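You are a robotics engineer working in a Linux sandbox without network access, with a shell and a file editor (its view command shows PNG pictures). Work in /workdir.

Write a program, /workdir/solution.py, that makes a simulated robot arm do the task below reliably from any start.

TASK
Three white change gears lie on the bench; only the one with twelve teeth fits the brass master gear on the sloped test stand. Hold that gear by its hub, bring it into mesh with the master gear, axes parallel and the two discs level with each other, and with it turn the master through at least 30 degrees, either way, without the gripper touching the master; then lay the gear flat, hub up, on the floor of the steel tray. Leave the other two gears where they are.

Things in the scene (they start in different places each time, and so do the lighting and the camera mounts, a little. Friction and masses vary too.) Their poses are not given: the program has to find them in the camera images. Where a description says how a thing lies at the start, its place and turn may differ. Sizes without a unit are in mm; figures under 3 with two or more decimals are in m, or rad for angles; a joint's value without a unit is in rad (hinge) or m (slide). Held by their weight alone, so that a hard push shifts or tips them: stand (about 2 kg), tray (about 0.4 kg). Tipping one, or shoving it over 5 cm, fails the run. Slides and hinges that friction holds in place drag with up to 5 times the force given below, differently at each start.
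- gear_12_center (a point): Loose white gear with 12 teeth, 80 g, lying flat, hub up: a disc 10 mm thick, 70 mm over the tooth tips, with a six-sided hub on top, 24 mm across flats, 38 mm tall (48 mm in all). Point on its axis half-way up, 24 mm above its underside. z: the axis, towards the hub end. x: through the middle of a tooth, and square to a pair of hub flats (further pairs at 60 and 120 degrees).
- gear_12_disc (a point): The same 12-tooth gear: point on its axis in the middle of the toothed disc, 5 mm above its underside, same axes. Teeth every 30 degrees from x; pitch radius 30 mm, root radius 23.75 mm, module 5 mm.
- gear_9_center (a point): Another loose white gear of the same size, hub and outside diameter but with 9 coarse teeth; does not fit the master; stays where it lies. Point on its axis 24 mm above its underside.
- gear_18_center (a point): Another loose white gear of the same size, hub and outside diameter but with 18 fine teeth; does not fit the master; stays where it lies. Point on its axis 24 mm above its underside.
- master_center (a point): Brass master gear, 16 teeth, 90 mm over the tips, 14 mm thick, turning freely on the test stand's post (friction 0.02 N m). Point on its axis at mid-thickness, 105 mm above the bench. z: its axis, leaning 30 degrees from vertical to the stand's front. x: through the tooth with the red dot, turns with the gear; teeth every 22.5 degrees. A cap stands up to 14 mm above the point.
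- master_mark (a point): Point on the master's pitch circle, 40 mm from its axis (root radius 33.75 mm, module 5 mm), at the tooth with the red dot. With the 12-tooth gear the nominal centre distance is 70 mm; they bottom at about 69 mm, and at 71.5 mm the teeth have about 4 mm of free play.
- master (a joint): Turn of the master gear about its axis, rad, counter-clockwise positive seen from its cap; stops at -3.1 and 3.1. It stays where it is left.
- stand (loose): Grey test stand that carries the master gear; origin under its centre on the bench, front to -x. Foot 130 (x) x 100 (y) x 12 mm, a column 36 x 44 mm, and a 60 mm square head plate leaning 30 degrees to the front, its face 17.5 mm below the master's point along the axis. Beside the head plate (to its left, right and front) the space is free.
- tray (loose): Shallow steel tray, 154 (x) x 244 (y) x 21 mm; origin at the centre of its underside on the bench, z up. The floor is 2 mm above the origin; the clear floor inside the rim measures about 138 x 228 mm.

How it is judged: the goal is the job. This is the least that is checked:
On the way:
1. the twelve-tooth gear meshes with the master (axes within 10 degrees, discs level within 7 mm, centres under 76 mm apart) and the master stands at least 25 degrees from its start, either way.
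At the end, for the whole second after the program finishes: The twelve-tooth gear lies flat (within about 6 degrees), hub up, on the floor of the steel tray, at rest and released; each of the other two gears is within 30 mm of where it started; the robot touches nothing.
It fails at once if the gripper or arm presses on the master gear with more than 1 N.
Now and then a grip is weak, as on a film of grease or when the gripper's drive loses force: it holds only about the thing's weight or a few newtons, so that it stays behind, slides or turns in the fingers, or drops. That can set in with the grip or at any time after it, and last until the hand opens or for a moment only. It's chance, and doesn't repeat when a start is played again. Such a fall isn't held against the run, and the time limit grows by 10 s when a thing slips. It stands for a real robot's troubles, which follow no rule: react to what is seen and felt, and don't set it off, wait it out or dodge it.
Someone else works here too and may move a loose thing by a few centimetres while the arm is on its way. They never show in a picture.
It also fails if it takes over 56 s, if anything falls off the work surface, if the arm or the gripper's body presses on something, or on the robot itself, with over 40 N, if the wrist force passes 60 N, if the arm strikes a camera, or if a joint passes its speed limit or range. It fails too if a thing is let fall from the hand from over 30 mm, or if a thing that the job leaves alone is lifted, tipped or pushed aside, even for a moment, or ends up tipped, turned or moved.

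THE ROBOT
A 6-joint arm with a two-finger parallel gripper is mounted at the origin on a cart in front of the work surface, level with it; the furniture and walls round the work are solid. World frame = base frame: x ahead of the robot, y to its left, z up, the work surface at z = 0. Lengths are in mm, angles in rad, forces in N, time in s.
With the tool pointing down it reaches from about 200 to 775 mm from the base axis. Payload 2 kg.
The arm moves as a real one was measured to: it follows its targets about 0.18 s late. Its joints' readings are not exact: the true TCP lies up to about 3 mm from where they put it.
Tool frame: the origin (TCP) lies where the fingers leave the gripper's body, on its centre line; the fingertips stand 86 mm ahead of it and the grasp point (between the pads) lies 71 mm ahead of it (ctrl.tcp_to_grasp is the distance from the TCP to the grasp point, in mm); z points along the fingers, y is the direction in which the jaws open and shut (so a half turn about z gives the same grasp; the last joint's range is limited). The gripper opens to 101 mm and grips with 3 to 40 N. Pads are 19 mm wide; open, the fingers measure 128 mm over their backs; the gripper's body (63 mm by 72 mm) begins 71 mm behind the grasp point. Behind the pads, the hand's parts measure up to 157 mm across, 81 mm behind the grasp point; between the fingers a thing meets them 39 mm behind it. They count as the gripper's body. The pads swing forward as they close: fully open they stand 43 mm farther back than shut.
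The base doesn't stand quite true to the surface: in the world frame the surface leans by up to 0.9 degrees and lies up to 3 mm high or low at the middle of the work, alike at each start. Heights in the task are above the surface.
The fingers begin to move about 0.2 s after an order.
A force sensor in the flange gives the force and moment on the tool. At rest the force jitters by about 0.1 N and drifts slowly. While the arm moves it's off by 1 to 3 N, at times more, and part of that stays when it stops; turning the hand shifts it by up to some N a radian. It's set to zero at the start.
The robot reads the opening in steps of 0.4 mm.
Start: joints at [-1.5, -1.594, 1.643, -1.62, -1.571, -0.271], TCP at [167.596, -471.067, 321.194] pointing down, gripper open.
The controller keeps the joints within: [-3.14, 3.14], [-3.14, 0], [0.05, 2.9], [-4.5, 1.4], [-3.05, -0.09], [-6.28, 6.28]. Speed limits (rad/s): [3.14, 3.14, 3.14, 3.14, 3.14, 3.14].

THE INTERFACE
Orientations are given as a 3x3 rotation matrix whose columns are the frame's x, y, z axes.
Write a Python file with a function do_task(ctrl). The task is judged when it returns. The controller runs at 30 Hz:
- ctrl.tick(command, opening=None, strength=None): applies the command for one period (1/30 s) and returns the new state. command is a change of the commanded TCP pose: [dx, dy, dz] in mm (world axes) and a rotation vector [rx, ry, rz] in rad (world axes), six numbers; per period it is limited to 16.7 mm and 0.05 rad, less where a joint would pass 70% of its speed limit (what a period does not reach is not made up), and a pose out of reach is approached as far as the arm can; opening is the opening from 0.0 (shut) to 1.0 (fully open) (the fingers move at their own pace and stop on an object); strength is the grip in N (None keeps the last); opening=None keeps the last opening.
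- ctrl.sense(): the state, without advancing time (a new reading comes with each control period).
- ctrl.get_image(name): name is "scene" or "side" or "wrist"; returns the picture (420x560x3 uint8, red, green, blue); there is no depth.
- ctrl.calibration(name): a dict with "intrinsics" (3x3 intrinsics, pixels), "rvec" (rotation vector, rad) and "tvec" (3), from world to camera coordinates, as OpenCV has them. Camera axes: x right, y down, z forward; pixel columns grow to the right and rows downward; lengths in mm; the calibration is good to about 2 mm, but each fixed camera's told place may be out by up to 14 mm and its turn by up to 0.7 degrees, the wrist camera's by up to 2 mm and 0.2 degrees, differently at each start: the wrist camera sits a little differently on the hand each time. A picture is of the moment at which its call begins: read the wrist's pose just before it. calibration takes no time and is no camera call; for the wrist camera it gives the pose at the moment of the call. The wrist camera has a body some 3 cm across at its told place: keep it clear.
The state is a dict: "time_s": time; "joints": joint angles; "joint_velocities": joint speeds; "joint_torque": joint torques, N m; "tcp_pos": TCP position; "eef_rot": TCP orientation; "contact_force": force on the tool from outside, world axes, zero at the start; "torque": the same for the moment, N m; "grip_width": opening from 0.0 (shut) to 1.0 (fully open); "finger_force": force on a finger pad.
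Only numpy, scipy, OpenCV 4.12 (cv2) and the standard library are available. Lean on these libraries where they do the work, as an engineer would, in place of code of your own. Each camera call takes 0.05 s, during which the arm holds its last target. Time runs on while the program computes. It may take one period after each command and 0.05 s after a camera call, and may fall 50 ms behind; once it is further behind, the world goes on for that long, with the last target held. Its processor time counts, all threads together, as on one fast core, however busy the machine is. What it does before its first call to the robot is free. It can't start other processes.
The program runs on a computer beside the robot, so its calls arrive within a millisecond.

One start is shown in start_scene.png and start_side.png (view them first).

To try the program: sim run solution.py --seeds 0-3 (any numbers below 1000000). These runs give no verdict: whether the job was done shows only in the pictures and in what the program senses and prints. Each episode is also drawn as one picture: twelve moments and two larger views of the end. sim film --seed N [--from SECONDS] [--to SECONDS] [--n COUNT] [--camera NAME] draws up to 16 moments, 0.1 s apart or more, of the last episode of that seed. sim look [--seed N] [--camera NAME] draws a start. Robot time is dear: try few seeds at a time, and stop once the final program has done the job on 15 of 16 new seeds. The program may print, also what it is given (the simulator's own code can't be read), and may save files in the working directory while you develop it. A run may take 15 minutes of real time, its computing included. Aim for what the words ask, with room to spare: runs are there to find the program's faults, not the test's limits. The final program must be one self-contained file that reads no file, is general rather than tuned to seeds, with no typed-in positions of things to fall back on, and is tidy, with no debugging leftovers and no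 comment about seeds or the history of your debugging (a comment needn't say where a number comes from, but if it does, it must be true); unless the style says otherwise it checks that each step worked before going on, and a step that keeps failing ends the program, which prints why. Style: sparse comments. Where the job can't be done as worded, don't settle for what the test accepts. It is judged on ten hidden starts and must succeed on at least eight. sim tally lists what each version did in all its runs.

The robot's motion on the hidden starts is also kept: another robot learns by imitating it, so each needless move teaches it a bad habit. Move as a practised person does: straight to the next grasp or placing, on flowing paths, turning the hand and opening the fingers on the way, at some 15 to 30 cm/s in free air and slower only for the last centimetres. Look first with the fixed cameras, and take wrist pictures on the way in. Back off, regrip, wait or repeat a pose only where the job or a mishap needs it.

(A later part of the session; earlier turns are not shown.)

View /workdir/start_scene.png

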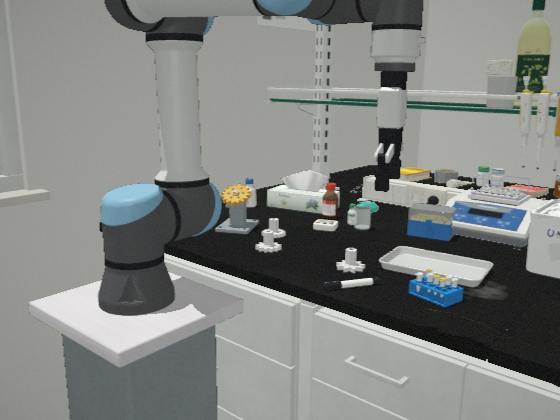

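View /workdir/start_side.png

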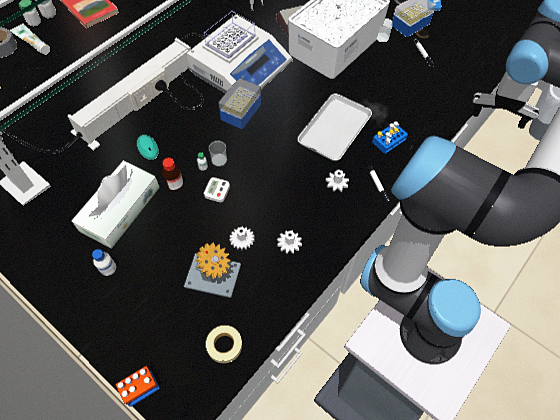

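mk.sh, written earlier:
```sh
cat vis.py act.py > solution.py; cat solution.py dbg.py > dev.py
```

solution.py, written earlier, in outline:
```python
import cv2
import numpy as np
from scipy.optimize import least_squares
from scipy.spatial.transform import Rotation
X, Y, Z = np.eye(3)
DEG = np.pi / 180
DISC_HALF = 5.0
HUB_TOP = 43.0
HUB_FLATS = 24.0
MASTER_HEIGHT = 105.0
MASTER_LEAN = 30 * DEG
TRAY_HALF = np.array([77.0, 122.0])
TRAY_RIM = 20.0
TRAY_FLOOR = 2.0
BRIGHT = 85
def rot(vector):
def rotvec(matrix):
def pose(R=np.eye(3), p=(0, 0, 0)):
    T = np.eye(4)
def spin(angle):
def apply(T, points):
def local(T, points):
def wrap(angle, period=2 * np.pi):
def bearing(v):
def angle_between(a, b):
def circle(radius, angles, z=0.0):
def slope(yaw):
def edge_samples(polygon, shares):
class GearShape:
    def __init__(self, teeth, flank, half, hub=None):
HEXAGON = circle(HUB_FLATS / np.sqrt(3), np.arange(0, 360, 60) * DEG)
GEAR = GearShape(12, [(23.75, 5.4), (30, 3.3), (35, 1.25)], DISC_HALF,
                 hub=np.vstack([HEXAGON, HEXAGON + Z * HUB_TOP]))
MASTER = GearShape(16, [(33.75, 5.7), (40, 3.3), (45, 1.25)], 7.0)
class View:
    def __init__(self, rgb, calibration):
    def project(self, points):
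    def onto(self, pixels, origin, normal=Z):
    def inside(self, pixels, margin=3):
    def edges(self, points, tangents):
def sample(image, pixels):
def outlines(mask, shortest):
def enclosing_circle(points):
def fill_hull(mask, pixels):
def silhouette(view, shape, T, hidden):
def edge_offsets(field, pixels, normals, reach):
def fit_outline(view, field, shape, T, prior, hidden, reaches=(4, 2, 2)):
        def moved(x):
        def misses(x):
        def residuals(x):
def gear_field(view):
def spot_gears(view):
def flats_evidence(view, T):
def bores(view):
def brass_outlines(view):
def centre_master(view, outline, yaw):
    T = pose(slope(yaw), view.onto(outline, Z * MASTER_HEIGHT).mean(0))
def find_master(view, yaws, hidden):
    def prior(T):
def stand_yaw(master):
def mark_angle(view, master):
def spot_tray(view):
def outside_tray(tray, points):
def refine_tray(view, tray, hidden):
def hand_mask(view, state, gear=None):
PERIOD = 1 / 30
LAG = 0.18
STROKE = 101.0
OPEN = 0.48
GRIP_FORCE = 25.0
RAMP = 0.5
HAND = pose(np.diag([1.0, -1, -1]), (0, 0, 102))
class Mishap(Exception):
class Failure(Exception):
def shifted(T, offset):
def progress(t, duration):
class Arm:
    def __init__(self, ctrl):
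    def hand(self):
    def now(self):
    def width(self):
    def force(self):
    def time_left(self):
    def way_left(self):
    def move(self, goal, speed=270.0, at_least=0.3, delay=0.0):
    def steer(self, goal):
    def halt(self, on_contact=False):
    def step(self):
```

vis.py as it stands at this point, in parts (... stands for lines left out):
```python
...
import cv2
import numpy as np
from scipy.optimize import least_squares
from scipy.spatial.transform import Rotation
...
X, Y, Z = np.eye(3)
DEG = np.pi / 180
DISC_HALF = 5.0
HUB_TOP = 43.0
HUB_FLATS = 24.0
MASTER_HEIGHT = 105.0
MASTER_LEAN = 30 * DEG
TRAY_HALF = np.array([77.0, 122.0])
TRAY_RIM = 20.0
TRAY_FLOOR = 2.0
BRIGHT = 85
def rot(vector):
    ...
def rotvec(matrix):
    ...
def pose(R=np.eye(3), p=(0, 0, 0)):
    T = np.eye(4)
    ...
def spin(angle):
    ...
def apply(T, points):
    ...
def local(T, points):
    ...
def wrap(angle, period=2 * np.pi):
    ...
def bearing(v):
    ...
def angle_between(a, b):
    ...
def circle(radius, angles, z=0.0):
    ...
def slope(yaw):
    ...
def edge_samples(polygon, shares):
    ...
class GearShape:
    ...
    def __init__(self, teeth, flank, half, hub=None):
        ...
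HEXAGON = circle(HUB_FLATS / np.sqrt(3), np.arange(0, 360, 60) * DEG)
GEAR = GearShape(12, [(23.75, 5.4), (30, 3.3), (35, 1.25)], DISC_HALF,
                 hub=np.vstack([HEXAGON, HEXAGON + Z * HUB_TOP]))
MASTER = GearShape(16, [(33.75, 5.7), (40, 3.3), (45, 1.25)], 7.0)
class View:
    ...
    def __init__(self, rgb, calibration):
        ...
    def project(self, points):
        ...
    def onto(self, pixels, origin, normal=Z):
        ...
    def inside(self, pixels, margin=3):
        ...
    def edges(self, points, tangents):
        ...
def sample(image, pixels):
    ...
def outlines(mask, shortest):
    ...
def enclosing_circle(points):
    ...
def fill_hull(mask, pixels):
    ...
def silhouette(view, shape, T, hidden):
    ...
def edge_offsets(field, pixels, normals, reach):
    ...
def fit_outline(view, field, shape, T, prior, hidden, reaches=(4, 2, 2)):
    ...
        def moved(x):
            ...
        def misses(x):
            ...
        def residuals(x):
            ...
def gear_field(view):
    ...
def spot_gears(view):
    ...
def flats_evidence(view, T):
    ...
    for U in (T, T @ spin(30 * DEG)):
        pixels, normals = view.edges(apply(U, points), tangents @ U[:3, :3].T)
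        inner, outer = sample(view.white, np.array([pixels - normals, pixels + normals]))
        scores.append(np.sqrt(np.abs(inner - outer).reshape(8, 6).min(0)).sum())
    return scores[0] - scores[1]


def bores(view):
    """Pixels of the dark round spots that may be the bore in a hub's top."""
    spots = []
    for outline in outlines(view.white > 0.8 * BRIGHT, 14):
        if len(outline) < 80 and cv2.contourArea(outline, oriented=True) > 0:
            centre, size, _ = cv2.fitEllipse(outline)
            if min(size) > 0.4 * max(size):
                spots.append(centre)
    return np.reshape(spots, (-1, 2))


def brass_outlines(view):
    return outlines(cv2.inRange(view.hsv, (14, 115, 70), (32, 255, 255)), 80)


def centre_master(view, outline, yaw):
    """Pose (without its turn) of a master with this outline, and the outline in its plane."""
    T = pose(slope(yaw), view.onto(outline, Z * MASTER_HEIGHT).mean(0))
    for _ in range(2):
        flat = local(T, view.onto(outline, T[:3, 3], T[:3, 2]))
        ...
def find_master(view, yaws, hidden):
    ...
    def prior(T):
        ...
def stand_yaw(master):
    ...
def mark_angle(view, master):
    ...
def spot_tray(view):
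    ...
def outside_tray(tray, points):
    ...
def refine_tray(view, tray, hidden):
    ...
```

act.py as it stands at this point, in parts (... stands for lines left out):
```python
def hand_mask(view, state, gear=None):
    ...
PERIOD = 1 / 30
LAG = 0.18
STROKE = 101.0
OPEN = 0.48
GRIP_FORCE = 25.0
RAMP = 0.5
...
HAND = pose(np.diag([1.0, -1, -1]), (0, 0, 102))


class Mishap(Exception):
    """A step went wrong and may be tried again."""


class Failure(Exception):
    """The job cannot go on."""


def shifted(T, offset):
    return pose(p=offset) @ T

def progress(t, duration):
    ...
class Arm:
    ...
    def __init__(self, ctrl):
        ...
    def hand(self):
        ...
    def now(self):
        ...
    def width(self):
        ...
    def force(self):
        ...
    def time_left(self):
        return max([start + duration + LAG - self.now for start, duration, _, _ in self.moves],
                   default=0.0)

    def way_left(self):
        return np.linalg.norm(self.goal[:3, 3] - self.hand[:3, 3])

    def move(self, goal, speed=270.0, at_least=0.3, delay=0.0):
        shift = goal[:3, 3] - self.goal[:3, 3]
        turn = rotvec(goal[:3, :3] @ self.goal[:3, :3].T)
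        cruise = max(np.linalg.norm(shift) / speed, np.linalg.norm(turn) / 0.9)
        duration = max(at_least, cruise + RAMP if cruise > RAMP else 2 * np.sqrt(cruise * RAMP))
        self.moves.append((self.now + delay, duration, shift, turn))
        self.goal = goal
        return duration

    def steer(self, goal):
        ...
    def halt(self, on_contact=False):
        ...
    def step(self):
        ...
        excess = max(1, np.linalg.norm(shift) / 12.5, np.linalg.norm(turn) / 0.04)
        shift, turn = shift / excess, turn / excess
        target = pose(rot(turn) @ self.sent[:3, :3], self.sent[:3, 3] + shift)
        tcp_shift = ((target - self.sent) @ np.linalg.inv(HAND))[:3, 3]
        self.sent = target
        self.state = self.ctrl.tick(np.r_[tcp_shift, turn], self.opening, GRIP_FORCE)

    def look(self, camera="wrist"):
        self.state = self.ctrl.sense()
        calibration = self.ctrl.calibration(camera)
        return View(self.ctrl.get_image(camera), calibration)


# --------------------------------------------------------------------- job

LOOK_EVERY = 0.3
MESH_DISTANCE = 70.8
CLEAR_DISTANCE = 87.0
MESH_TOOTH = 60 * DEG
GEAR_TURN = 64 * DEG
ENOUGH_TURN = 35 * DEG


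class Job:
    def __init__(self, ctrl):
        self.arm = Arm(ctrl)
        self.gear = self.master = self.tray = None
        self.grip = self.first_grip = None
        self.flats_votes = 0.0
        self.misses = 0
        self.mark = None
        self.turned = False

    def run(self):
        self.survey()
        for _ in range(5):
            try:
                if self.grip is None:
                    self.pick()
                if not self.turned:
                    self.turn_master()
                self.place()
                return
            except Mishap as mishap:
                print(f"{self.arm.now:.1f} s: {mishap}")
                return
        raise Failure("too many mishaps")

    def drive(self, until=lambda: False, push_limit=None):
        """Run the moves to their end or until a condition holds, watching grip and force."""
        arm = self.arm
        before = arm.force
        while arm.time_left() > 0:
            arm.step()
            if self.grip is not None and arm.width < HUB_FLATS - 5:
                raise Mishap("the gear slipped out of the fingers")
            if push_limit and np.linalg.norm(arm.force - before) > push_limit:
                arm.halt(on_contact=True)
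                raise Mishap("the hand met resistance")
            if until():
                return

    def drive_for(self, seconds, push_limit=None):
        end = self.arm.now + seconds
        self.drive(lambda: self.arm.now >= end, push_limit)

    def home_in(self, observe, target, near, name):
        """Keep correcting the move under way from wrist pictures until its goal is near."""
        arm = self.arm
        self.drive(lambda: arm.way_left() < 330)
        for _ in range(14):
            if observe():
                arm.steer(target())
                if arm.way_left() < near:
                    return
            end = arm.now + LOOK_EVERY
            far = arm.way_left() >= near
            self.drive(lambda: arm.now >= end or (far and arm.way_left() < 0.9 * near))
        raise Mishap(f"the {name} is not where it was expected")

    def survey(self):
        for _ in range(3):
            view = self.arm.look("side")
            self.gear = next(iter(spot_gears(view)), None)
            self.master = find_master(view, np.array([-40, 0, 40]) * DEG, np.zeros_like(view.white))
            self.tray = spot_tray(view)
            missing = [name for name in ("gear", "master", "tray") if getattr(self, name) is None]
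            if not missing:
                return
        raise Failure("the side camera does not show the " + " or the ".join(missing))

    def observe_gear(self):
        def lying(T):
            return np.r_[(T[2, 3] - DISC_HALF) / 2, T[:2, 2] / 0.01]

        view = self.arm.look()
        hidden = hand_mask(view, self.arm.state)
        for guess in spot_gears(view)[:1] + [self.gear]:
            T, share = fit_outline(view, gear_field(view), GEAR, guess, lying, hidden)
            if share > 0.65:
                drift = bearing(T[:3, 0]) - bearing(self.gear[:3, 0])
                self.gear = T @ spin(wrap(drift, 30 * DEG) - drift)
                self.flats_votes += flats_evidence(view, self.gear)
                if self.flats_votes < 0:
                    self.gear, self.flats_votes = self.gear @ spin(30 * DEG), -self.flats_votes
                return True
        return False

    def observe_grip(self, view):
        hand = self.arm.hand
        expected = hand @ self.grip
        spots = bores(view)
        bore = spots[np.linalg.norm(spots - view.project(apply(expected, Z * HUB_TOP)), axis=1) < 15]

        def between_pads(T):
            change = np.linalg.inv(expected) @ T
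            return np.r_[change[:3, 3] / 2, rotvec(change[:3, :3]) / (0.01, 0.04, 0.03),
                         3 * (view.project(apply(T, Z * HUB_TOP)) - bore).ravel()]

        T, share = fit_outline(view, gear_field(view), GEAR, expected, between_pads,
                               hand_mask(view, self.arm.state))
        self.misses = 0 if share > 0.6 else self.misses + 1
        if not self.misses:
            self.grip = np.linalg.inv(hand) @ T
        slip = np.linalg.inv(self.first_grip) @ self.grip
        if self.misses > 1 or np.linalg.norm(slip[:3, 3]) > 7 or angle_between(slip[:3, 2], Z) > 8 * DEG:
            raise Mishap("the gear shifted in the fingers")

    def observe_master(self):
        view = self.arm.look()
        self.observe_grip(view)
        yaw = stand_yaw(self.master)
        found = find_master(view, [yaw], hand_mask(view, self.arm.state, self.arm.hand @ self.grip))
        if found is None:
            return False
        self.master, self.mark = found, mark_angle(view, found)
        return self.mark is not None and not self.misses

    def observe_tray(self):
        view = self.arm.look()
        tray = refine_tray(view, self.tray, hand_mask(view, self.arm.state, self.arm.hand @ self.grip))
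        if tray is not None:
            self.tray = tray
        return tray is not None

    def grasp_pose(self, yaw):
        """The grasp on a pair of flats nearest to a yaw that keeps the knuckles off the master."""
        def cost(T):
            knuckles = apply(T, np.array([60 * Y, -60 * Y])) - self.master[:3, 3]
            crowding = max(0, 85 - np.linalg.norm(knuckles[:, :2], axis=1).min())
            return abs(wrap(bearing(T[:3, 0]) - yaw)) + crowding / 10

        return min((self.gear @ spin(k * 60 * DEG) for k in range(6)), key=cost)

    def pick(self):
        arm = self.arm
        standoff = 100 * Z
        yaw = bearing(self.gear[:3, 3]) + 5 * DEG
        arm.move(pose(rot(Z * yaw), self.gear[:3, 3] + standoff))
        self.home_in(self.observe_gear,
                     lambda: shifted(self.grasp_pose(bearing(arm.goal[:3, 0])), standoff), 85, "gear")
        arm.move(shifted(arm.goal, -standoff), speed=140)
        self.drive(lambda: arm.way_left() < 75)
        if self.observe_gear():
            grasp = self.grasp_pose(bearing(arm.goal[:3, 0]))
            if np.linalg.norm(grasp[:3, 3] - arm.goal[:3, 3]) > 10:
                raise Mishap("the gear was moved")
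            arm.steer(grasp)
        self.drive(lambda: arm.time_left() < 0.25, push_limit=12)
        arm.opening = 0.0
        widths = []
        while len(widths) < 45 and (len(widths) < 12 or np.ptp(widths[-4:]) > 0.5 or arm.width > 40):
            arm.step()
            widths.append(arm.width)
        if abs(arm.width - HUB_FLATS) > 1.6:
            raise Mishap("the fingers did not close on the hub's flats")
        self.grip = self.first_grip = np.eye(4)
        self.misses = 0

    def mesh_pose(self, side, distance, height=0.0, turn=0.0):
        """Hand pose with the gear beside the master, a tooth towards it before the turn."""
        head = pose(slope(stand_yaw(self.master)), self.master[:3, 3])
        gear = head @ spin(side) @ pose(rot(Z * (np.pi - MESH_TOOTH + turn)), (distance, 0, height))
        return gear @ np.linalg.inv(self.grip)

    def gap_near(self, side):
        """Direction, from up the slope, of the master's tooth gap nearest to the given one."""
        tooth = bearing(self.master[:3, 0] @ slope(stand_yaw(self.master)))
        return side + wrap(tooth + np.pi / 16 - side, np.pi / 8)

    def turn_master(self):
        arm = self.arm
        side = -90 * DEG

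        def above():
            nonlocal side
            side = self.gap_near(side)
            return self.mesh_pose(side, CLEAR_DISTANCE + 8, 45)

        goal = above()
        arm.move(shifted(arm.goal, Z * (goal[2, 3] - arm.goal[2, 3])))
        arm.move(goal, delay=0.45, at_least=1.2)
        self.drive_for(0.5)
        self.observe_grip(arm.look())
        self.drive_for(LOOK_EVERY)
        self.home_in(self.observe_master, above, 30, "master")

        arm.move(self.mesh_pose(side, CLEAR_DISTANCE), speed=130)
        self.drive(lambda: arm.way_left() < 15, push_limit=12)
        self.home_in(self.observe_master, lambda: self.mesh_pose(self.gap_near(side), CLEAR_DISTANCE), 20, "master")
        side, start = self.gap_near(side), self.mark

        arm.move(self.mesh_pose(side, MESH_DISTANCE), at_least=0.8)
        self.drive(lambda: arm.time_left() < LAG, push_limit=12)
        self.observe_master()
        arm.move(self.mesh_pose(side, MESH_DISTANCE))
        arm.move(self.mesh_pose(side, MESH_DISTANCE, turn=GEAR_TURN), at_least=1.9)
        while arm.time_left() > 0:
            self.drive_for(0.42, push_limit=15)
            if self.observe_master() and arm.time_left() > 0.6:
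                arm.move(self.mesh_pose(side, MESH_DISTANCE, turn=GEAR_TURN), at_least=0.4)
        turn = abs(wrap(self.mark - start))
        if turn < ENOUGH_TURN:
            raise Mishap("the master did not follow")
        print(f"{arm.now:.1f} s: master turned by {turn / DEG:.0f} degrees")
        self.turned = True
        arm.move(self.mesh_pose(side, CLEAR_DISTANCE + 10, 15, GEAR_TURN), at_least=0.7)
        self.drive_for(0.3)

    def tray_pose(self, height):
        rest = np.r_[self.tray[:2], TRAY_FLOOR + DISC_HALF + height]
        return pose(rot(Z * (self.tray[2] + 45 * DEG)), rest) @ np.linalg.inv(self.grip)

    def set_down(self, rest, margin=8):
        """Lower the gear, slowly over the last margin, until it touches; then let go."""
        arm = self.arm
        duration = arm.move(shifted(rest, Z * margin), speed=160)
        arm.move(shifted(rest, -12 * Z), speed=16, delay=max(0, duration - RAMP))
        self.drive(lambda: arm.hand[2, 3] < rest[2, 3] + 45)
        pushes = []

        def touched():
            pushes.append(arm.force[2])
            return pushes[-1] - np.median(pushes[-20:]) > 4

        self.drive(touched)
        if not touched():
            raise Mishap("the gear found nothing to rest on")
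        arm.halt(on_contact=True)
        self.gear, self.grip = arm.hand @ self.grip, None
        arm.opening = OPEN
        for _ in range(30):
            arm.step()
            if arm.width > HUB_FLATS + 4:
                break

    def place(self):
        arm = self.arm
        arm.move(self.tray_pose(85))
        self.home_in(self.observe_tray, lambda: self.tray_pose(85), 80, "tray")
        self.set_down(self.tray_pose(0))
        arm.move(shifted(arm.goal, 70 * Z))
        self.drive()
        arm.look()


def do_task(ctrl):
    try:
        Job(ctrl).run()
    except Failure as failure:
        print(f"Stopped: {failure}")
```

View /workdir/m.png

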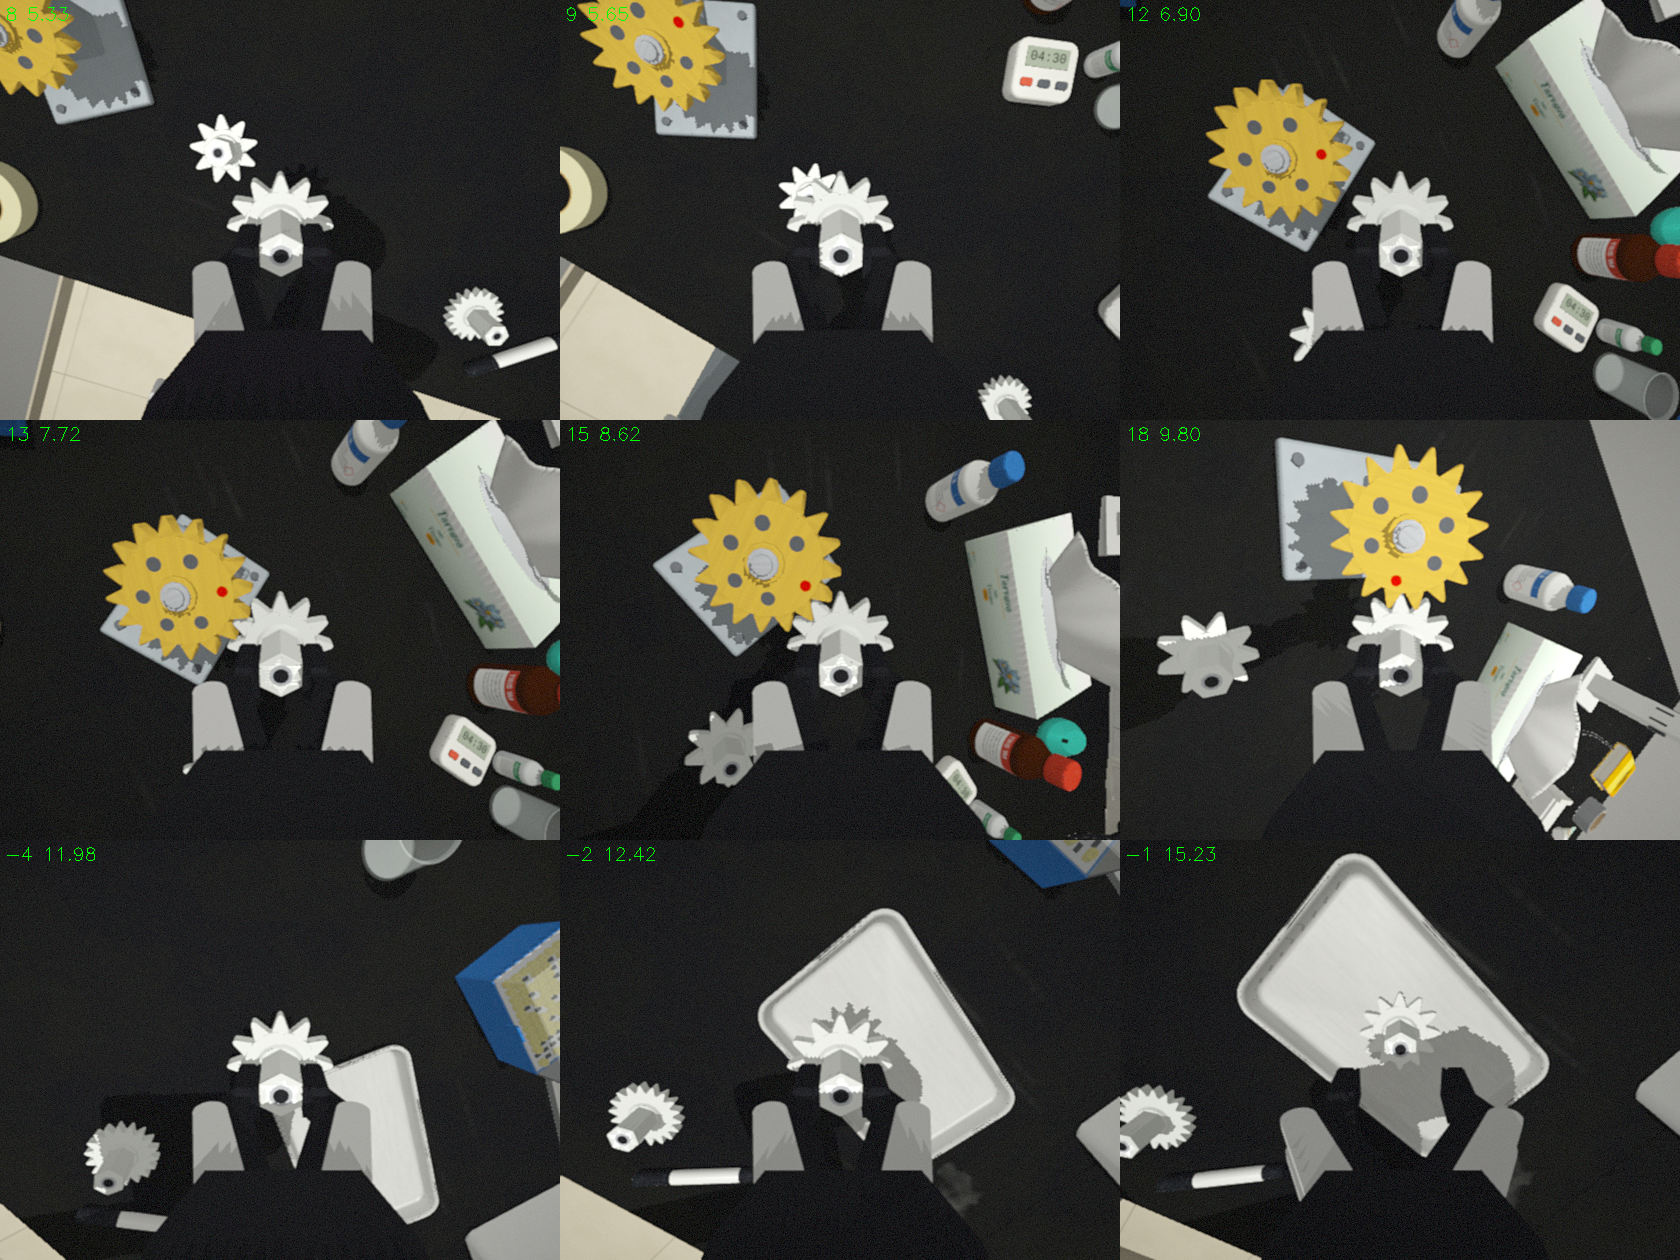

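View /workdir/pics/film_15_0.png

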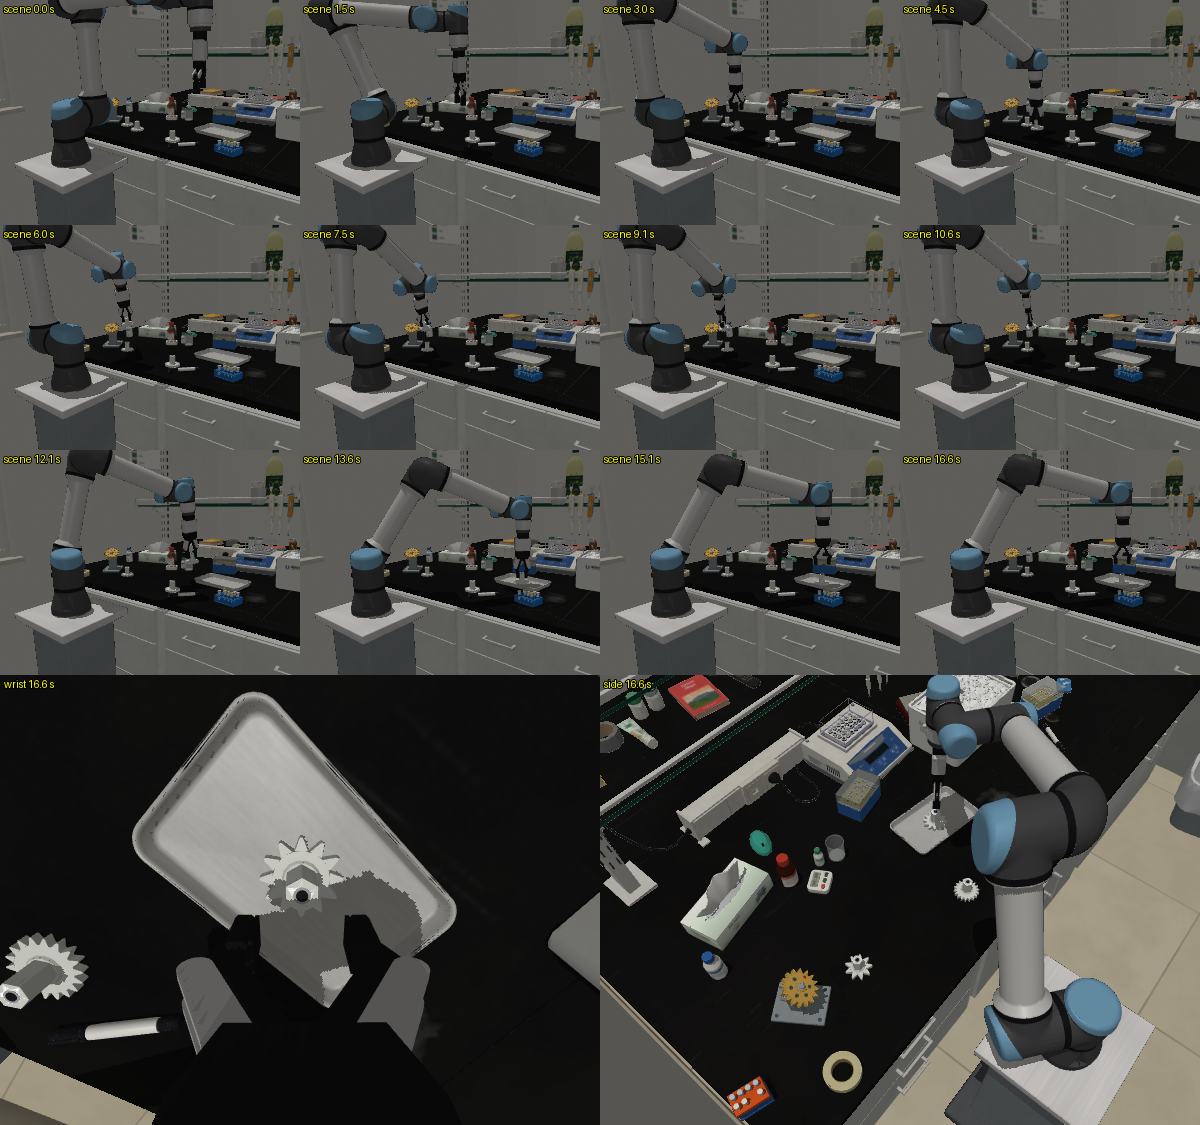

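```bash
cd /workdir; python3 - <<'E'
s=open('vis.py').read()
s=s.replace('''def brass_outlines''','''def resting_height(axis):
    """Height of the disc's middle when a gear with this axis touches the bench."""
    return DISC_HALF * axis[..., 2] + 34 * np.linalg.norm(axis[..., :2], axis=-1)


def gear_under_bore(view, bore, hidden):
    """Rough pose of a twelve-tooth gear, flat or leaning, below a bore, and how clear it is."""
    leans = np.mgrid[-0.64:0.65:0.04, -0.64:0.65:0.04, 0:1].reshape(3, -1).T
    frames = Rotation.from_rotvec(leans[np.linalg.norm(leans, axis=1) < 0.65]).as_matrix()
    axes = frames[:, :, 2]
    ray = view.onto(bore[None], 0 * Z)[0] - view.eye
    drop = resting_height(axes) + HUB_TOP * axes[:, 2] - view.eye[2]
    centres = view.eye + np.outer(drop / ray[2], ray) - HUB_TOP * axes
    angles = np.arange(0, 360, 5) * DEG
    pixels = view.project(centres[:, None] + circle(30, angles, 3) @ frames.transpose(0, 2, 1))
    rings = sample(view.white, pixels)
    rises = np.clip(np.roll(rings, -1, 1) - np.roll(rings, 1, 1), -40, 40)
    rises *= sample(hidden, pixels) == 0
    spectrum = rises @ np.exp(1j * np.outer(angles, (12, 9, 18))) * 2j / len(angles)
    best, count = np.unravel_index(np.abs(spectrum).argmax(), spectrum.shape)
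    wave = spectrum[best, 0]
    return pose(frames[best], centres[best]) @ spin(np.angle(wave) / 12), abs(wave) * (count == 0)


def find_gear(view, near, hidden):
    """Pose of the loose twelve-tooth gear in a wrist picture, searched outwards from a point."""
    spots = bores(view)
    distances = np.linalg.norm(view.onto(spots, Z * (DISC_HALF + HUB_TOP)) - near, axis=1)
    for bore in spots[np.argsort(distances)[:4]]:
        rough, clarity = gear_under_bore(view, bore, hidden)
        if clarity < 14:
            continue

        def resting(T):
            return np.r_[(T[2, 3] - resting_height(T[:3, 2])) / 2,
                         3 * (view.project(apply(T, Z * HUB_TOP)) - bore)]

        T, share = fit_outline(view, gear_field(view), GEAR, rough, resting, hidden)
        return T if share > 0.5 else rough
    return None


def brass_outlines''')
open('vis.py','w').write(s)
E
sh mk.sh; cat > v5.py <<'E'
from solution import *
import pickle,time,sys
np.set_printoptions(precision=1,suppress=True,linewidth=150)
for f,idx in (('ex_334',range(2,23,2)),('rok0',[1,2,3,4,5,6,-2,-1]),('rslip1',[-1])):
  L=pickle.load(open('d/%s.pkl'%f,'rb'))[0]
  for i in idx:
    l=L[i]
    if l[0]!='wrist':continue
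    v=View(*l[1:3]);H=hand_mask(v,l[3]);o=[]
    for b in bores(v):
        T,c=gear_under_bore(v,b,H);o.append(round(c))
        if c>14: print('   ',T[:3,3],T[:2,2]/DEG,round(wrap(bearing(T[:3,0])/DEG,30),1))
    t=time.time();T=find_gear(v,np.array([450,60,5]),H);t=time.time()-t
    print(f,i,o,None if T is None else (T[:3,3],T[:2,2]/DEG,'%.1f %.1f'%(bearing(T[:3,0])/DEG,flats_evidence(v,T))),round(t,3))
E
python3 v5.py
```

```text
    [ 426.6 -480.    19.8] [-24.3   8.8] -1.5
ex_334 2 [0, 0, 0, 16] (array([ 426.6, -480. ,   19.8]), array([-24.3,   8.8]), '-1.5 1.8') 0.025
    [457.9  63.8   5. ] [0. 0.] 8.5
ex_334 4 [44, 0] (array([457.9,  64.3,   5.5]), array([-0.2, -0.9]), '8.8 23.8') 0.013
    [457.6  64.1   5. ] [0. 0.] 8.5
ex_334 6 [0, 49, 0, 0] (array([457.6,  64.7,   5.4]), array([ 0.5, -0.9]), '8.9 2.5') 0.014
    [457.7  65.8   6.4] [ 0.  -2.3] 8.4
ex_334 8 [0, 0, 49, 0, 0] (array([457.1,  64.8,   4. ]), array([ 0.3, -1.1]), '8.8 11.9') 0.014
    [458.   65.7   6.4] [ 0.  -2.3] 8.6
ex_334 10 [48, 0, 0] (array([457.2,  64.4,   4. ]), array([-0. , -0.8]), '8.8 7.9') 0.017
ex_334 12 [0] None 0.004
    [457.4  65.9   6.4] [ 0.  -2.3] 8.5
    [493.4 254.   23.6] [32.3 -6.5] -10.8
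ex_334 14 [0, 48, 0, 0, 14] (array([457.2,  64.4,   3.8]), array([-0.6, -1. ]), '8.8 12.6') 0.013
    [454.3  66.6   6.4] [2.3 0. ] 6.2
    [573.9 322.   20.2] [-26.5  -2.2] -0.9
ex_334 16 [37, 0, 0, 17, 0, 0] (array([456.4,  65.1,   3.6]), array([-0.1, -0.5]), '9.0 8.2') 0.014
    [484.9 264.7  20.4] [22.  15.4] -9.1
ex_334 18 [0, 15, 0, 0, 0, 0, 0] (array([484.9, 264.7,  20.4]), array([22. , 15.4]), '-9.1 -2.6') 0.008
    [456.7  65.1   5. ] [0. 0.] 9.0
ex_334 22 [44, 0, 0, 0, 0, 0, 0, 0, 0, 0, 0, 0] (array([456.7,  64.9,   3.8]), array([-0.1, -0.7]), '9.0 11.3') 0.015
rok0 1 [0, 0] None 0.007
    [457.8  63.6   5. ] [0. 0.] 8.6
rok0 2 [44, 0] (array([457.9,  64.3,   5.2]), array([-0.2, -1.1]), '8.8 28.5') 0.012
    [457.7  64.6   6.4] [ 0.  -2.3] 8.8
rok0 3 [0, 42] (array([457.8,  64.5,   4.9]), array([-0.1, -1.2]), '8.8 0.7') 0.013
    [457.6  63.8   5. ] [0. 0.] 8.3
rok0 4 [0, 49, 0] (array([457.5,  64.4,   5.4]), array([ 0.5, -0.9]), '8.8 10.4') 0.014
    [458.3  65.4   6.4] [ 0.  -2.3] 8.6
rok0 5 [48, 0, 0] (array([457.4,  64.5,   4.9]), array([ 0.6, -1.2]), '8.8 1.9') 0.014
rok0 6 [0, 0] None 0.007
rok0 -2 [0, 10, 0] None 0.01
    [ 635.8 -328.     6.4] [2.3 0. ] 5.5
rok0 -1 [24] (array([ 635.8, -328. ,    6.4]), array([2.3, 0. ]), '5.5 -9.7') 0.004
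    [458.5  65.9   6.4] [ 0.  -2.3] 7.8
rslip1 -1 [29, 0] (array([457.5,  64.7,   4.7]), array([ 0.3, -1. ]), '9.0 11.8') 0.014
```

```bash
cd /workdir; python3 - <<'E'
s=open('vis.py').read()
a=s.index("def bores(");b=s.index("def resting_height")
s=s[:a]+'''def bores(view):
    """Pixels of the dark round spots on white that may be the bore in a hub's top."""
    around = circle(0.95, np.arange(0, 360, 30) * DEG)[:, :2]
    spots = []
    for outline in outlines(view.white > BRIGHT, 12):
        if len(outline) < 80 and cv2.contourArea(outline, oriented=True) > 0:
            centre, size, angle = cv2.fitEllipse(outline)
            ring = centre + (around * size) @ rot(Z * angle * DEG)[:2, :2].T
            _, saturation, value = sample(view.hsv, ring[None])[0].T
            if min(size) > 0.4 * max(size) and np.mean((saturation < 50) & (value > BRIGHT)) > 0.8:
                spots.append(centre)
    return np.reshape(spots, (-1, 2))


'''+s[b:]
a=s.index("def find_gear(");b=s.index("def brass_outlines")
s=s[:a]+'''def find_gear(view, near, hidden):
    """Pose of the loose twelve-tooth gear in a wrist picture, searched outwards from a point."""
    spots = bores(view)
    distances = np.linalg.norm(view.onto(spots, Z * (DISC_HALF + HUB_TOP)) - near, axis=1)
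    found = [gear_under_bore(view, bore, hidden) for bore in spots[np.argsort(distances)[:4]]]
    rough, clarity = max(found, key=lambda item: item[1], default=(None, 0))
    if clarity < 12:
        return None
    bore = view.project(apply(rough, Z * HUB_TOP))

    def resting(T):
        return np.r_[(T[2, 3] - resting_height(T[:3, 2])) / 2,
                     3 * (view.project(apply(T, Z * HUB_TOP)) - bore)]

    T, share = fit_outline(view, gear_field(view), GEAR, rough, resting, hidden)
    if share > 0.6:
        return T
    # On a bright ground there is no outline to fit, so the rough pose has to do.
    ground = view.project(apply(rough, circle(42, np.arange(0, 360, 10) * DEG)))
    return rough if np.mean(sample(view.white, ground[None]) > BRIGHT) > 0.25 else None


'''+s[b:]
open('vis.py','w').write(s)

s=open('act.py').read()
s=s.replace('''class Failure(''','''class Slip(Mishap):
    """The gear has to be gripped anew."""


class Failure(''')
s=s.replace('''    def look(self''','''    def close(self):
        self.opening = 0.0
        widths = []
        for _ in range(45):
            self.step()
            widths.append(self.width)
            if self.width < 40 and len(widths) > 4 and np.ptp(widths[-4:]) < 0.5:
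                return

    def open(self, until_width):
        self.opening = OPEN
        for _ in range(45):
            self.step()
            if self.width > until_width:
                return

    def look(self''')
s=s[:s.index("# --------------------------------------------------------------------- job")]+'''# --------------------------------------------------------------------- job

ATTEMPTS = 5
LOOK_EVERY = 0.3
STANDOFF = 100.0
CARRY_HEIGHT = 92.0
PAD_HEIGHT = 31.0
MESH_DISTANCE = 71.0
CLEAR_DISTANCE = 87.0
MESH_TOOTH = 60 * DEG
GEAR_TURN = 64 * DEG
ENOUGH_TURN = 35 * DEG

# Outer points of the fingers, knuckles and body, in the hand frame.
HAND_HULL = np.array([(i * x, j * y, z) for i in (-1, 0, 1) for j in (-1, 0, 1)
                      for x, y, z in ((10, 38, 25), (17, 58, 70), (17, 58, 100),
                                      (32, 36, 105), (32, 36, 140))])


def upright(T, position):
    return pose(rot(Z * bearing(T[:3, 0])), position)


def backed_off(T, distance=STANDOFF):
    return T @ pose(p=Z * distance)


class Job:
    def __init__(self, ctrl):
        self.arm = Arm(ctrl)
        self.gear = self.master = self.tray = None
        self.grip = self.first_grip = None  # the gear in the hand frame, while it is held
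        self.picked_at = None
        self.flats_votes = 0.0
        self.doubts = 0
        self.mark = None
        self.at_master = False
        self.turned = False

    def run(self):
        self.survey()
        missing = [name for name in ("gear", "master", "tray") if getattr(self, name) is None]
        if missing:
            raise Failure("the side camera does not show the " + " or the ".join(missing))
        trouble = None
        for _ in range(ATTEMPTS):
            try:
                if trouble is not None:
                    self.recover(trouble)
                if self.grip is None and not self.finished():
                    self.pick()
                if not self.turned:
                    self.turn_master()
                if self.grip is not None:
                    self.place()
                self.withdraw()
                print(f"{self.arm.now:.1f} s: the gear lies in the tray")
                return
            except Mishap as mishap:
                print(f"{self.arm.now:.1f} s: {mishap}")
                trouble = mishap
        raise Failure(f"{ATTEMPTS} attempts failed, the last because {trouble}")

    # -- watching

    def drive(self, until=lambda: False, push_limit=None):
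        """Run the moves to their end or until a condition holds, watching grip and force."""
        arm = self.arm
        before = arm.force
        while arm.time_left() > 0 and not until():
            squeeze = arm.state["finger_force"]
            arm.step()
            if self.grip is not None and arm.width < HUB_FLATS - 5:
                self.gear, self.grip = arm.hand @ self.grip, None
                raise Slip("the gear slipped out of the fingers")
            if self.needs_firm_grip and max(squeeze, arm.state["finger_force"]) < GRIP_FORCE / 2:
                raise Slip("the grip went weak")
            if push_limit and np.linalg.norm(arm.force - before) > push_limit:
                arm.halt(on_contact=True)
                raise Mishap("the hand met resistance")

    def drive_for(self, seconds, push_limit=None):
        end = self.arm.now + seconds
        self.drive(lambda: self.arm.now >= end, push_limit)

    def home_in(self, observe, target, near, name):
        """Keep correcting the move under way from wrist pictures until its goal is near."""
        arm = self.arm
        self.drive(lambda: arm.way_left() < 300)
        for _ in range(14):
            arrived = arm.time_left() <= 0
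            if observe():
                arm.steer(target())
                if arm.way_left() < near and arm.turn_left() < 20 * DEG:
                    return
            elif arrived:
                break
            end = arm.now + LOOK_EVERY
            far = arm.way_left() >= near
            self.drive(lambda: arm.now >= end or (far and arm.way_left() < 0.9 * near), 18)
        raise Mishap(f"the {name} is not where it was expected")

    def survey(self):
        """Rough places of whatever the side camera shows."""
        view = self.arm.look("side")
        found = {"gear": next(iter(spot_gears(view)), None),
                 "master": find_master(view, np.array([-35, 0, 35]) * DEG, np.zeros_like(view.white)),
                 "tray": spot_tray(view)}
        for name, place in found.items():
            if place is not None:
                setattr(self, name, place)
        return found["gear"] is not None

    def observe_gear(self):
        view = self.arm.look()
        hidden = hand_mask(view, self.arm.state)
        if self.turned:
            self.update_tray(view, hidden)
        else:
            self.update_master(view, hidden)
        T = find_gear(view, self.gear[:3, 3], hidden)
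        if T is None:
            return False
        drift = bearing(T[:3, 0]) - bearing(self.gear[:3, 0])
        if abs(wrap(drift, 30 * DEG)) > 4 * DEG or np.linalg.norm(T[:3, 3] - self.gear[:3, 3]) > 8:
            self.flats_votes = 0.0
        self.gear = T @ spin(wrap(drift, 30 * DEG) - drift)
        self.flats_votes += flats_evidence(view, self.gear)
        if self.flats_votes < 0:
            self.gear, self.flats_votes = self.gear @ spin(30 * DEG), -self.flats_votes
        return True

    def update_master(self, view, hidden):
        found = find_master(view, [stand_yaw(self.master)], hidden)
        if found is None:
            return False
        # Seen along its axis, the master shows little of the stand's turn: change that slowly.
        if np.linalg.norm(found[:3, 3] - self.master[:3, 3]) < 4:
            change = wrap(stand_yaw(found) - stand_yaw(self.master))
            axis = slope(stand_yaw(self.master) + change * (0.1 if self.at_master else 0.5))[:, 2]
            found[:3, :3] = rot(np.cross(found[:3, 2], axis)) @ found[:3, :3]
        self.master, self.mark = found, mark_angle(view, found)
        return self.mark is not None

    def update_tray(self, view, hidden):
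        tray = refine_tray(view, self.tray, hidden)
        if tray is not None:
            self.tray = tray
        return tray is not None

    def update_grip(self, view):
        hand = self.arm.hand
        expected = hand @ self.grip
        spots = bores(view)
        offsets = np.linalg.norm(spots - view.project(apply(expected, Z * HUB_TOP)), axis=1)

        def between_pads(T):
            change = np.linalg.inv(expected) @ T
            return np.r_[change[:3, 3] / 2, rotvec(change[:3, :3]) / (0.01, 0.06, 0.03),
                         3 * (view.project(apply(T, Z * HUB_TOP)) - spots[offsets < 15]).ravel()]

        T, share = fit_outline(view, gear_field(view), GEAR, expected, between_pads,
                               hand_mask(view, self.arm.state))
        if share > 0.7:
            self.grip = np.linalg.inv(hand) @ T
        # Against a bright ground only the bore tells that the gear has stayed put.
        self.doubts = 0 if share > 0.7 or (offsets < 2.5).any() else self.doubts + 1

    def look_holding(self):
        """A wrist picture and its hidden part, after checking in it how the gear is held."""
        view = self.arm.look()
        self.update_grip(view)
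        slip = np.linalg.inv(self.first_grip) @ self.grip
        if self.needs_firm_grip and (self.doubts > 1 or np.linalg.norm(slip[:3, 3]) > 5
                                     or angle_between(slip[:3, 2], Z) > 6 * DEG):
            raise Slip("the gear shifted in the fingers")
        return view, hand_mask(view, self.arm.state, self.arm.hand @ self.grip)

    def observe_master(self):
        return self.update_master(*self.look_holding()) and not self.doubts

    def observe_tray(self):
        return self.update_tray(*self.look_holding())

    # -- travelling

    def off_master(self, point, distance):
        """The level shift that brings a point at least this far from the master's centre."""
        away = (point - self.master[:3, 3]) * (1, 1, 0)
        return away * max(0, distance / np.linalg.norm(away) - 1)

    def travel(self, goal):
        """Start for a goal; from down among the things, rise first and blend into the way."""
        arm = self.arm
        here = arm.goal[:3, 3]
        if here[2] > 75:
            arm.move(goal)
            return
        arm.move(shifted(arm.goal, Z * (goal[2, 3] - here[2]) + 2 * self.off_master(here, 100)))
        arm.move(goal, delay=0.45, at_least=0.8)

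    def leave_master(self):
        arm = self.arm
        x, y, z = local(self.master, arm.goal[:3, 3])
        outward = np.array([x, y, 0]) * max(0, (CLEAR_DISTANCE + 15) / np.hypot(x, y) - 1)
        arm.move(shifted(arm.goal, self.master[:3, :3] @ (outward + Z * max(0, 15 - z))), at_least=0.7)
        self.drive_for(0.3)
        self.at_master = False

    # -- picking

    def grasp_pose(self, yaw):
        """The grasp on a pair of flats nearest to a yaw, leaning if the master is in the way."""
        swept = np.vstack([HAND_HULL + Z * lift for lift in np.linspace(0, STANDOFF, 5)])

        def cost(T):
            x, y, z = local(self.master, apply(T, swept)).T
            gap = np.hypot(np.maximum(np.hypot(x, y) - 45, 0), np.maximum(abs(z + 5) - 15, 0)).min()
            return (abs(wrap(bearing(T[:3, 0]) - yaw)) + max(0, 12 - gap)
                    + 6 * angle_between(T[:3, 2], self.gear[:3, 2]))

        leans = [backed_off(pose(rot(Y * a * DEG), Z * PAD_HEIGHT), -PAD_HEIGHT)
                 for a in (0, -12, 12, -24, 24)]
        return min((self.gear @ spin(k * 60 * DEG) @ lean for k in range(6) for lean in leans), key=cost)

    def pick(self):
        arm = self.arm

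        def grasp():
            return self.grasp_pose(bearing(arm.goal[:3, 0]))

        def lined_up():
            offset = np.linalg.inv(grasp()) @ arm.goal
            return np.hypot(*offset[:2, 3]) < 8 and np.linalg.norm(rotvec(offset[:3, :3])) < 35 * DEG

        if not lined_up():
            goal = backed_off(grasp())
            if self.picked_at is None:
                goal = pose(rot(Z * (bearing(goal[:3, 3]) + 5 * DEG)), goal[:3, 3])
            self.travel(goal)
            self.home_in(self.observe_gear, lambda: backed_off(grasp()), 70, "gear")
        arm.move(grasp(), speed=140)
        if arm.way_left() > 75:
            self.drive(lambda: arm.way_left() < 75, push_limit=15)
            if self.observe_gear():
                if not lined_up():
                    raise Mishap("the gear was moved")
                arm.steer(grasp())
        self.drive(lambda: arm.time_left() < 0.25, push_limit=12)

        arm.close()
        self.picked_at = self.gear
        if abs(arm.width - HUB_FLATS) > 1.6:
            if arm.width > HUB_FLATS:
                self.gear, self.flats_votes = self.gear @ spin(30 * DEG), 20.0
            raise Slip("the fingers did not close on the hub's flats")
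        self.grip = self.first_grip = np.linalg.inv(arm.hand) @ self.gear
        self.doubts = 0

    # -- meshing

    def mesh_pose(self, side, distance, height=0.0, turn=0.0):
        """Hand pose with the gear beside the master, a tooth towards it before the turn."""
        head = pose(slope(stand_yaw(self.master)), self.master[:3, 3])
        gear = head @ spin(side) @ pose(rot(Z * (np.pi - MESH_TOOTH + turn)), (distance, 0, height))
        return gear @ np.linalg.inv(self.grip)

    def engage(self):
        """Bring a tooth into the gap on the master's right; gives that gap's direction."""
        arm = self.arm
        side = -90 * DEG

        def at_gap(distance, height=0.0):
            nonlocal side
            tooth = bearing(self.master[:3, 0] @ slope(stand_yaw(self.master)))
            side += wrap(tooth + np.pi / 16 - side, np.pi / 8)
            return self.mesh_pose(side, distance, height)

        self.travel(at_gap(CLEAR_DISTANCE + 8, 45))
        self.drive_for(0.5, push_limit=20)
        self.look_holding()
        self.drive_for(LOOK_EVERY, push_limit=18)
        self.home_in(self.observe_master, lambda: at_gap(CLEAR_DISTANCE + 8, 45), 30, "master")
        self.at_master = True
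        arm.move(at_gap(CLEAR_DISTANCE), speed=130)
        self.drive(lambda: arm.way_left() < 18, push_limit=12)
        self.home_in(self.observe_master, lambda: at_gap(CLEAR_DISTANCE), 20, "master")
        arm.move(at_gap(MESH_DISTANCE), at_least=0.8)
        self.drive(lambda: arm.time_left() < LAG + 0.1, push_limit=12)
        return side

    def observe_mesh(self):
        if not (self.observe_master() or self.observe_master()):
            raise Mishap("the master is out of sight")
        x, y, z = local(self.master, (self.arm.hand @ self.grip)[:3, 3])
        if np.hypot(x, y) > MESH_DISTANCE + 6 or abs(z) > 5:
            raise Mishap("the gears are not in mesh")

    def turn_master(self):
        arm = self.arm
        self.needs_firm_grip = True
        side = self.engage()
        self.observe_mesh()
        start = self.mark
        arm.move(self.mesh_pose(side, MESH_DISTANCE))
        arm.move(self.mesh_pose(side, MESH_DISTANCE, turn=GEAR_TURN), at_least=1.8)
        while arm.time_left() > LAG:
            self.drive_for(min(0.45, arm.time_left() - LAG), push_limit=15)
            self.observe_mesh()
            if arm.time_left() > 0.6:
                arm.move(self.mesh_pose(side, MESH_DISTANCE, turn=GEAR_TURN), at_least=0.4)
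        turn = abs(wrap(self.mark - start))
        if turn < ENOUGH_TURN:
            raise Slip("the master did not follow the gear")
        print(f"{arm.now:.1f} s: the master has turned by {turn / DEG:.0f} degrees")
        self.turned, self.needs_firm_grip = True, False
        self.leave_master()

    # -- laying down

    def set_down(self, rest, overtravel):
        """Lower the gear to a pose, slowly at the last, until it touches; then let go."""
        arm = self.arm
        slipping = self.doubts or arm.state["finger_force"] < GRIP_FORCE / 2
        goal = rest @ np.linalg.inv(self.grip)
        margin = min(18 if slipping else 6, arm.goal[2, 3] - goal[2, 3])
        duration = arm.move(shifted(goal, Z * margin), speed=160)
        arm.move(shifted(goal, -Z * overtravel), speed=18, delay=max(0, duration - RAMP))
        pushes = []

        def touched():
            pushes.append(arm.force[2])
            return arm.way_left() < 60 and pushes[-1] - np.median(pushes[-20:]) > 4

        self.drive(touched)
        arm.halt(on_contact=True)
        self.gear, self.grip = arm.hand @ self.grip, None
        arm.open(HUB_FLATS + 4)

    def place(self):
        def rest(height):
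            return pose(rot(Z * (self.tray[2] + 45 * DEG)), np.r_[self.tray[:2], height])

        def above():
            return rest(CARRY_HEIGHT) @ np.linalg.inv(self.grip)

        self.travel(above())
        self.home_in(self.observe_tray, above, 70, "tray")
        self.set_down(rest(TRAY_FLOOR + DISC_HALF), overtravel=10)

    def finished(self):
        return (self.turned and outside_tray(self.tray, self.gear[:3, 3]) < -42
                and angle_between(self.gear[:3, 2], Z) < 8 * DEG)

    def withdraw(self):
        arm = self.arm
        arm.move(backed_off(arm.goal, max(0, 70 - arm.goal[2, 3])))
        self.drive()
        if not self.observe_gear():
            raise Slip("the gear is not seen in the tray")
        if not self.finished():
            raise Slip("the gear does not lie flat in the tray")

    # -- recovering

    def recover(self, mishap):
        """Get clear, let go of a badly held gear, and find what has to be found again."""
        arm = self.arm
        arm.halt()
        self.needs_firm_grip = False
        if self.grip is None:
            arm.opening = OPEN
        if self.at_master:
            self.leave_master()
        if self.grip is not None and not isinstance(mishap, Slip):
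            self.survey()
            return
        if self.grip is not None:
            above = shifted(self.picked_at @ np.linalg.inv(self.grip), Z * STANDOFF)
            if np.linalg.norm(above[:2, 3] - arm.goal[:2, 3]) > 25:
                self.travel(shifted(above, 2 * self.off_master(above[:3, 3], 100)))
                self.drive(lambda: arm.way_left() < 40, push_limit=20)
            self.set_down(self.picked_at, overtravel=1)
        arm.open(OPEN * STROKE - 5)
        self.search_gear()

    def search_gear(self):
        """Find the loose gear, at rest, looking from ever higher if it is not in sight."""
        arm = self.arm
        lost_at = self.gear[:3, 3] + self.off_master(self.gear[:3, 3], 135)
        for height in (None, 130, 240):
            if height is not None:
                self.travel(upright(arm.goal, np.r_[lost_at[:2], height]))
            self.drive()
            if self.gear_at_rest():
                return
            if height is not None and self.survey():
                return
        raise Failure("the gear is lost or no longer lies hub up")

    def gear_at_rest(self):
        for _ in range(8):
            before = self.gear
            if not self.observe_gear():
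                return False
            if np.linalg.norm(self.gear[:2, 3] - before[:2, 3]) < 3:
                break
        return True


def do_task(ctrl):
    try:
        Job(ctrl).run()
    except Failure as failure:
        print(f"Stopped: {failure}")
'''
s=s.replace("        self.at_master = False\n        self.turned","        self.at_master = False\n        self.needs_firm_grip = False\n        self.turned")
s=s.replace('''    def move(self''','''    def turn_left(self):
        return np.linalg.norm(rotvec(self.goal[:3, :3] @ self.hand[:3, :3].T))

    def move(self''')
open('act.py','w').write(s)
E
sh mk.sh; python3 v5.py | grep -v '^  '; sim run dev.py --seeds 1-4
```

```text
ex_334 2 [0] None 0.004
ex_334 4 [44, 0] (array([457.9,  64.3,   5.4]), array([-0.4, -0.9]), '8.8 22.9') 0.017
ex_334 6 [0, 48, 0, 0, 12] (array([457.6,  64.7,   5.7]), array([ 0.3, -1.1]), '8.9 4.1') 0.022
ex_334 8 [0, 0, 49, 0, 11] (array([457.1,  64.8,   4. ]), array([ 0.3, -1.1]), '8.8 10.8') 0.022
ex_334 10 [48, 0, 0] (array([457.3,  64.4,   4.2]), array([-0.1, -0.9]), '8.8 8.2') 0.018
ex_334 12 [0] None 0.004
ex_334 14 [0, 49, 0, 0, 14] (array([457.2,  64.4,   3.9]), array([-0.7, -1.2]), '8.8 11.8') 0.021
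ex_334 16 [37, 0, 0, 0] (array([456.5,  65. ,   3.5]), array([-0.1, -0.4]), '9.0 8.3') 0.022
ex_334 18 [0, 15] None 0.007
ex_334 22 [44, 0, 0] (array([456.7,  64.8,   3.8]), array([-0.1, -0.6]), '9.0 12.1') 0.018
rok0 1 [0] None 0.003
rok0 2 [44, 0] (array([457.9,  64.4,   5.1]), array([-0.1, -1.1]), '8.8 28.9') 0.016
rok0 3 [0, 42] (array([457.8,  64.5,   4.9]), array([-0.1, -1.2]), '8.8 0.6') 0.016
rok0 4 [0, 49, 0] (array([457.5,  64.4,   5.5]), array([ 0.5, -1.3]), '8.8 6.9') 0.02
rok0 5 [48, 0, 0] (array([457.4,  64.5,   4.8]), array([ 0.6, -1.2]), '8.8 2.7') 0.019
rok0 6 [0, 0] None 0.007
rok0 -2 [0, 10, 0] None 0.01
rok0 -1 [24] (array([ 635.8, -327.9,    6.4]), array([2.3, 0. ]), '5.5 -9.2') 0.005
rslip1 -1 [28, 0] (array([457.5,  64.7,   4.8]), array([ 0.4, -1. ]), '9.0 9.5') 0.014
seed 1: ran (15.75 s)
  peaks (forces smoothed over 0.04 s; joint_speed as a share of its limit): {'wrist_N': 14.63, 'joint_speed': 0.37}
  printed:
    9.5 s: the master has turned by 45 degrees
    14.4 s: the gear lies in the tray
    d/r43408.pkl gear [ 645.5 -208.     9. ] tray [ 644.7 -215.6    0.1]
seed 2: ran (17.63 s)
  peaks (forces smoothed over 0.04 s; joint_speed as a share of its limit): {'wrist_N': 18.76, 'joint_speed': 0.3}; upsets: ['gear_12 was moved 19 mm at 2.1 s']
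  printed:
    4.2 s: the grip went weak
    11.2 s: the master has turned by 45 degrees
    16.3 s: the gear lies in the tray
    d/r40445.pkl gear [ 605.  -186.1    5. ] tray [ 605.1 -186.7   -0.1]
seed 3: ran (18.45 s, 0.05 s of it while the program computed)
  peaks (forces smoothed over 0.04 s; joint_speed as a share of its limit): {'wrist_N': 17.23, 'joint_speed': 0.36}; upsets: ['gear_12 was moved 25 mm at 2.0 s']
  printed:
    9.6 s: the master has turned by 45 degrees
    14.3 s: the gear is not seen in the tray
    Stopped: the gear is lost or no longer lies hub up
    d/r19586.pkl gear [ 551.1 -165.3    4. ] tray [ 556.6 -171.4   -0.2]
seed 4: ran (26.44 s, 0.06 s of it while the program computed)
  peaks (forces smoothed over 0.04 s; joint_speed as a share of its limit): {'wrist_N': 11.79, 'joint_speed': 0.34}
  printed:
    4.1 s: the grip went weak
    8.6 s: the grip went weak
    8.7 s: the gear slipped out of the fingers
    12.7 s: the grip went weak
    20.0 s: the master has turned by 44 degrees
    25.1 s: the gear lies in the tray
    d/r31690.pkl gear [ 673.2 -239.     8. ] tray [ 673.9 -239.     0.1]
seed 1 drawn, picture: /workdir/pics/film_19_1.png
seed 2 drawn, picture: /workdir/pics/film_19_2.png
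seed 3 drawn, picture: /workdir/pics/film_19_3.png
seed 4 drawn, picture: /workdir/pics/film_19_4.png
4 run
```

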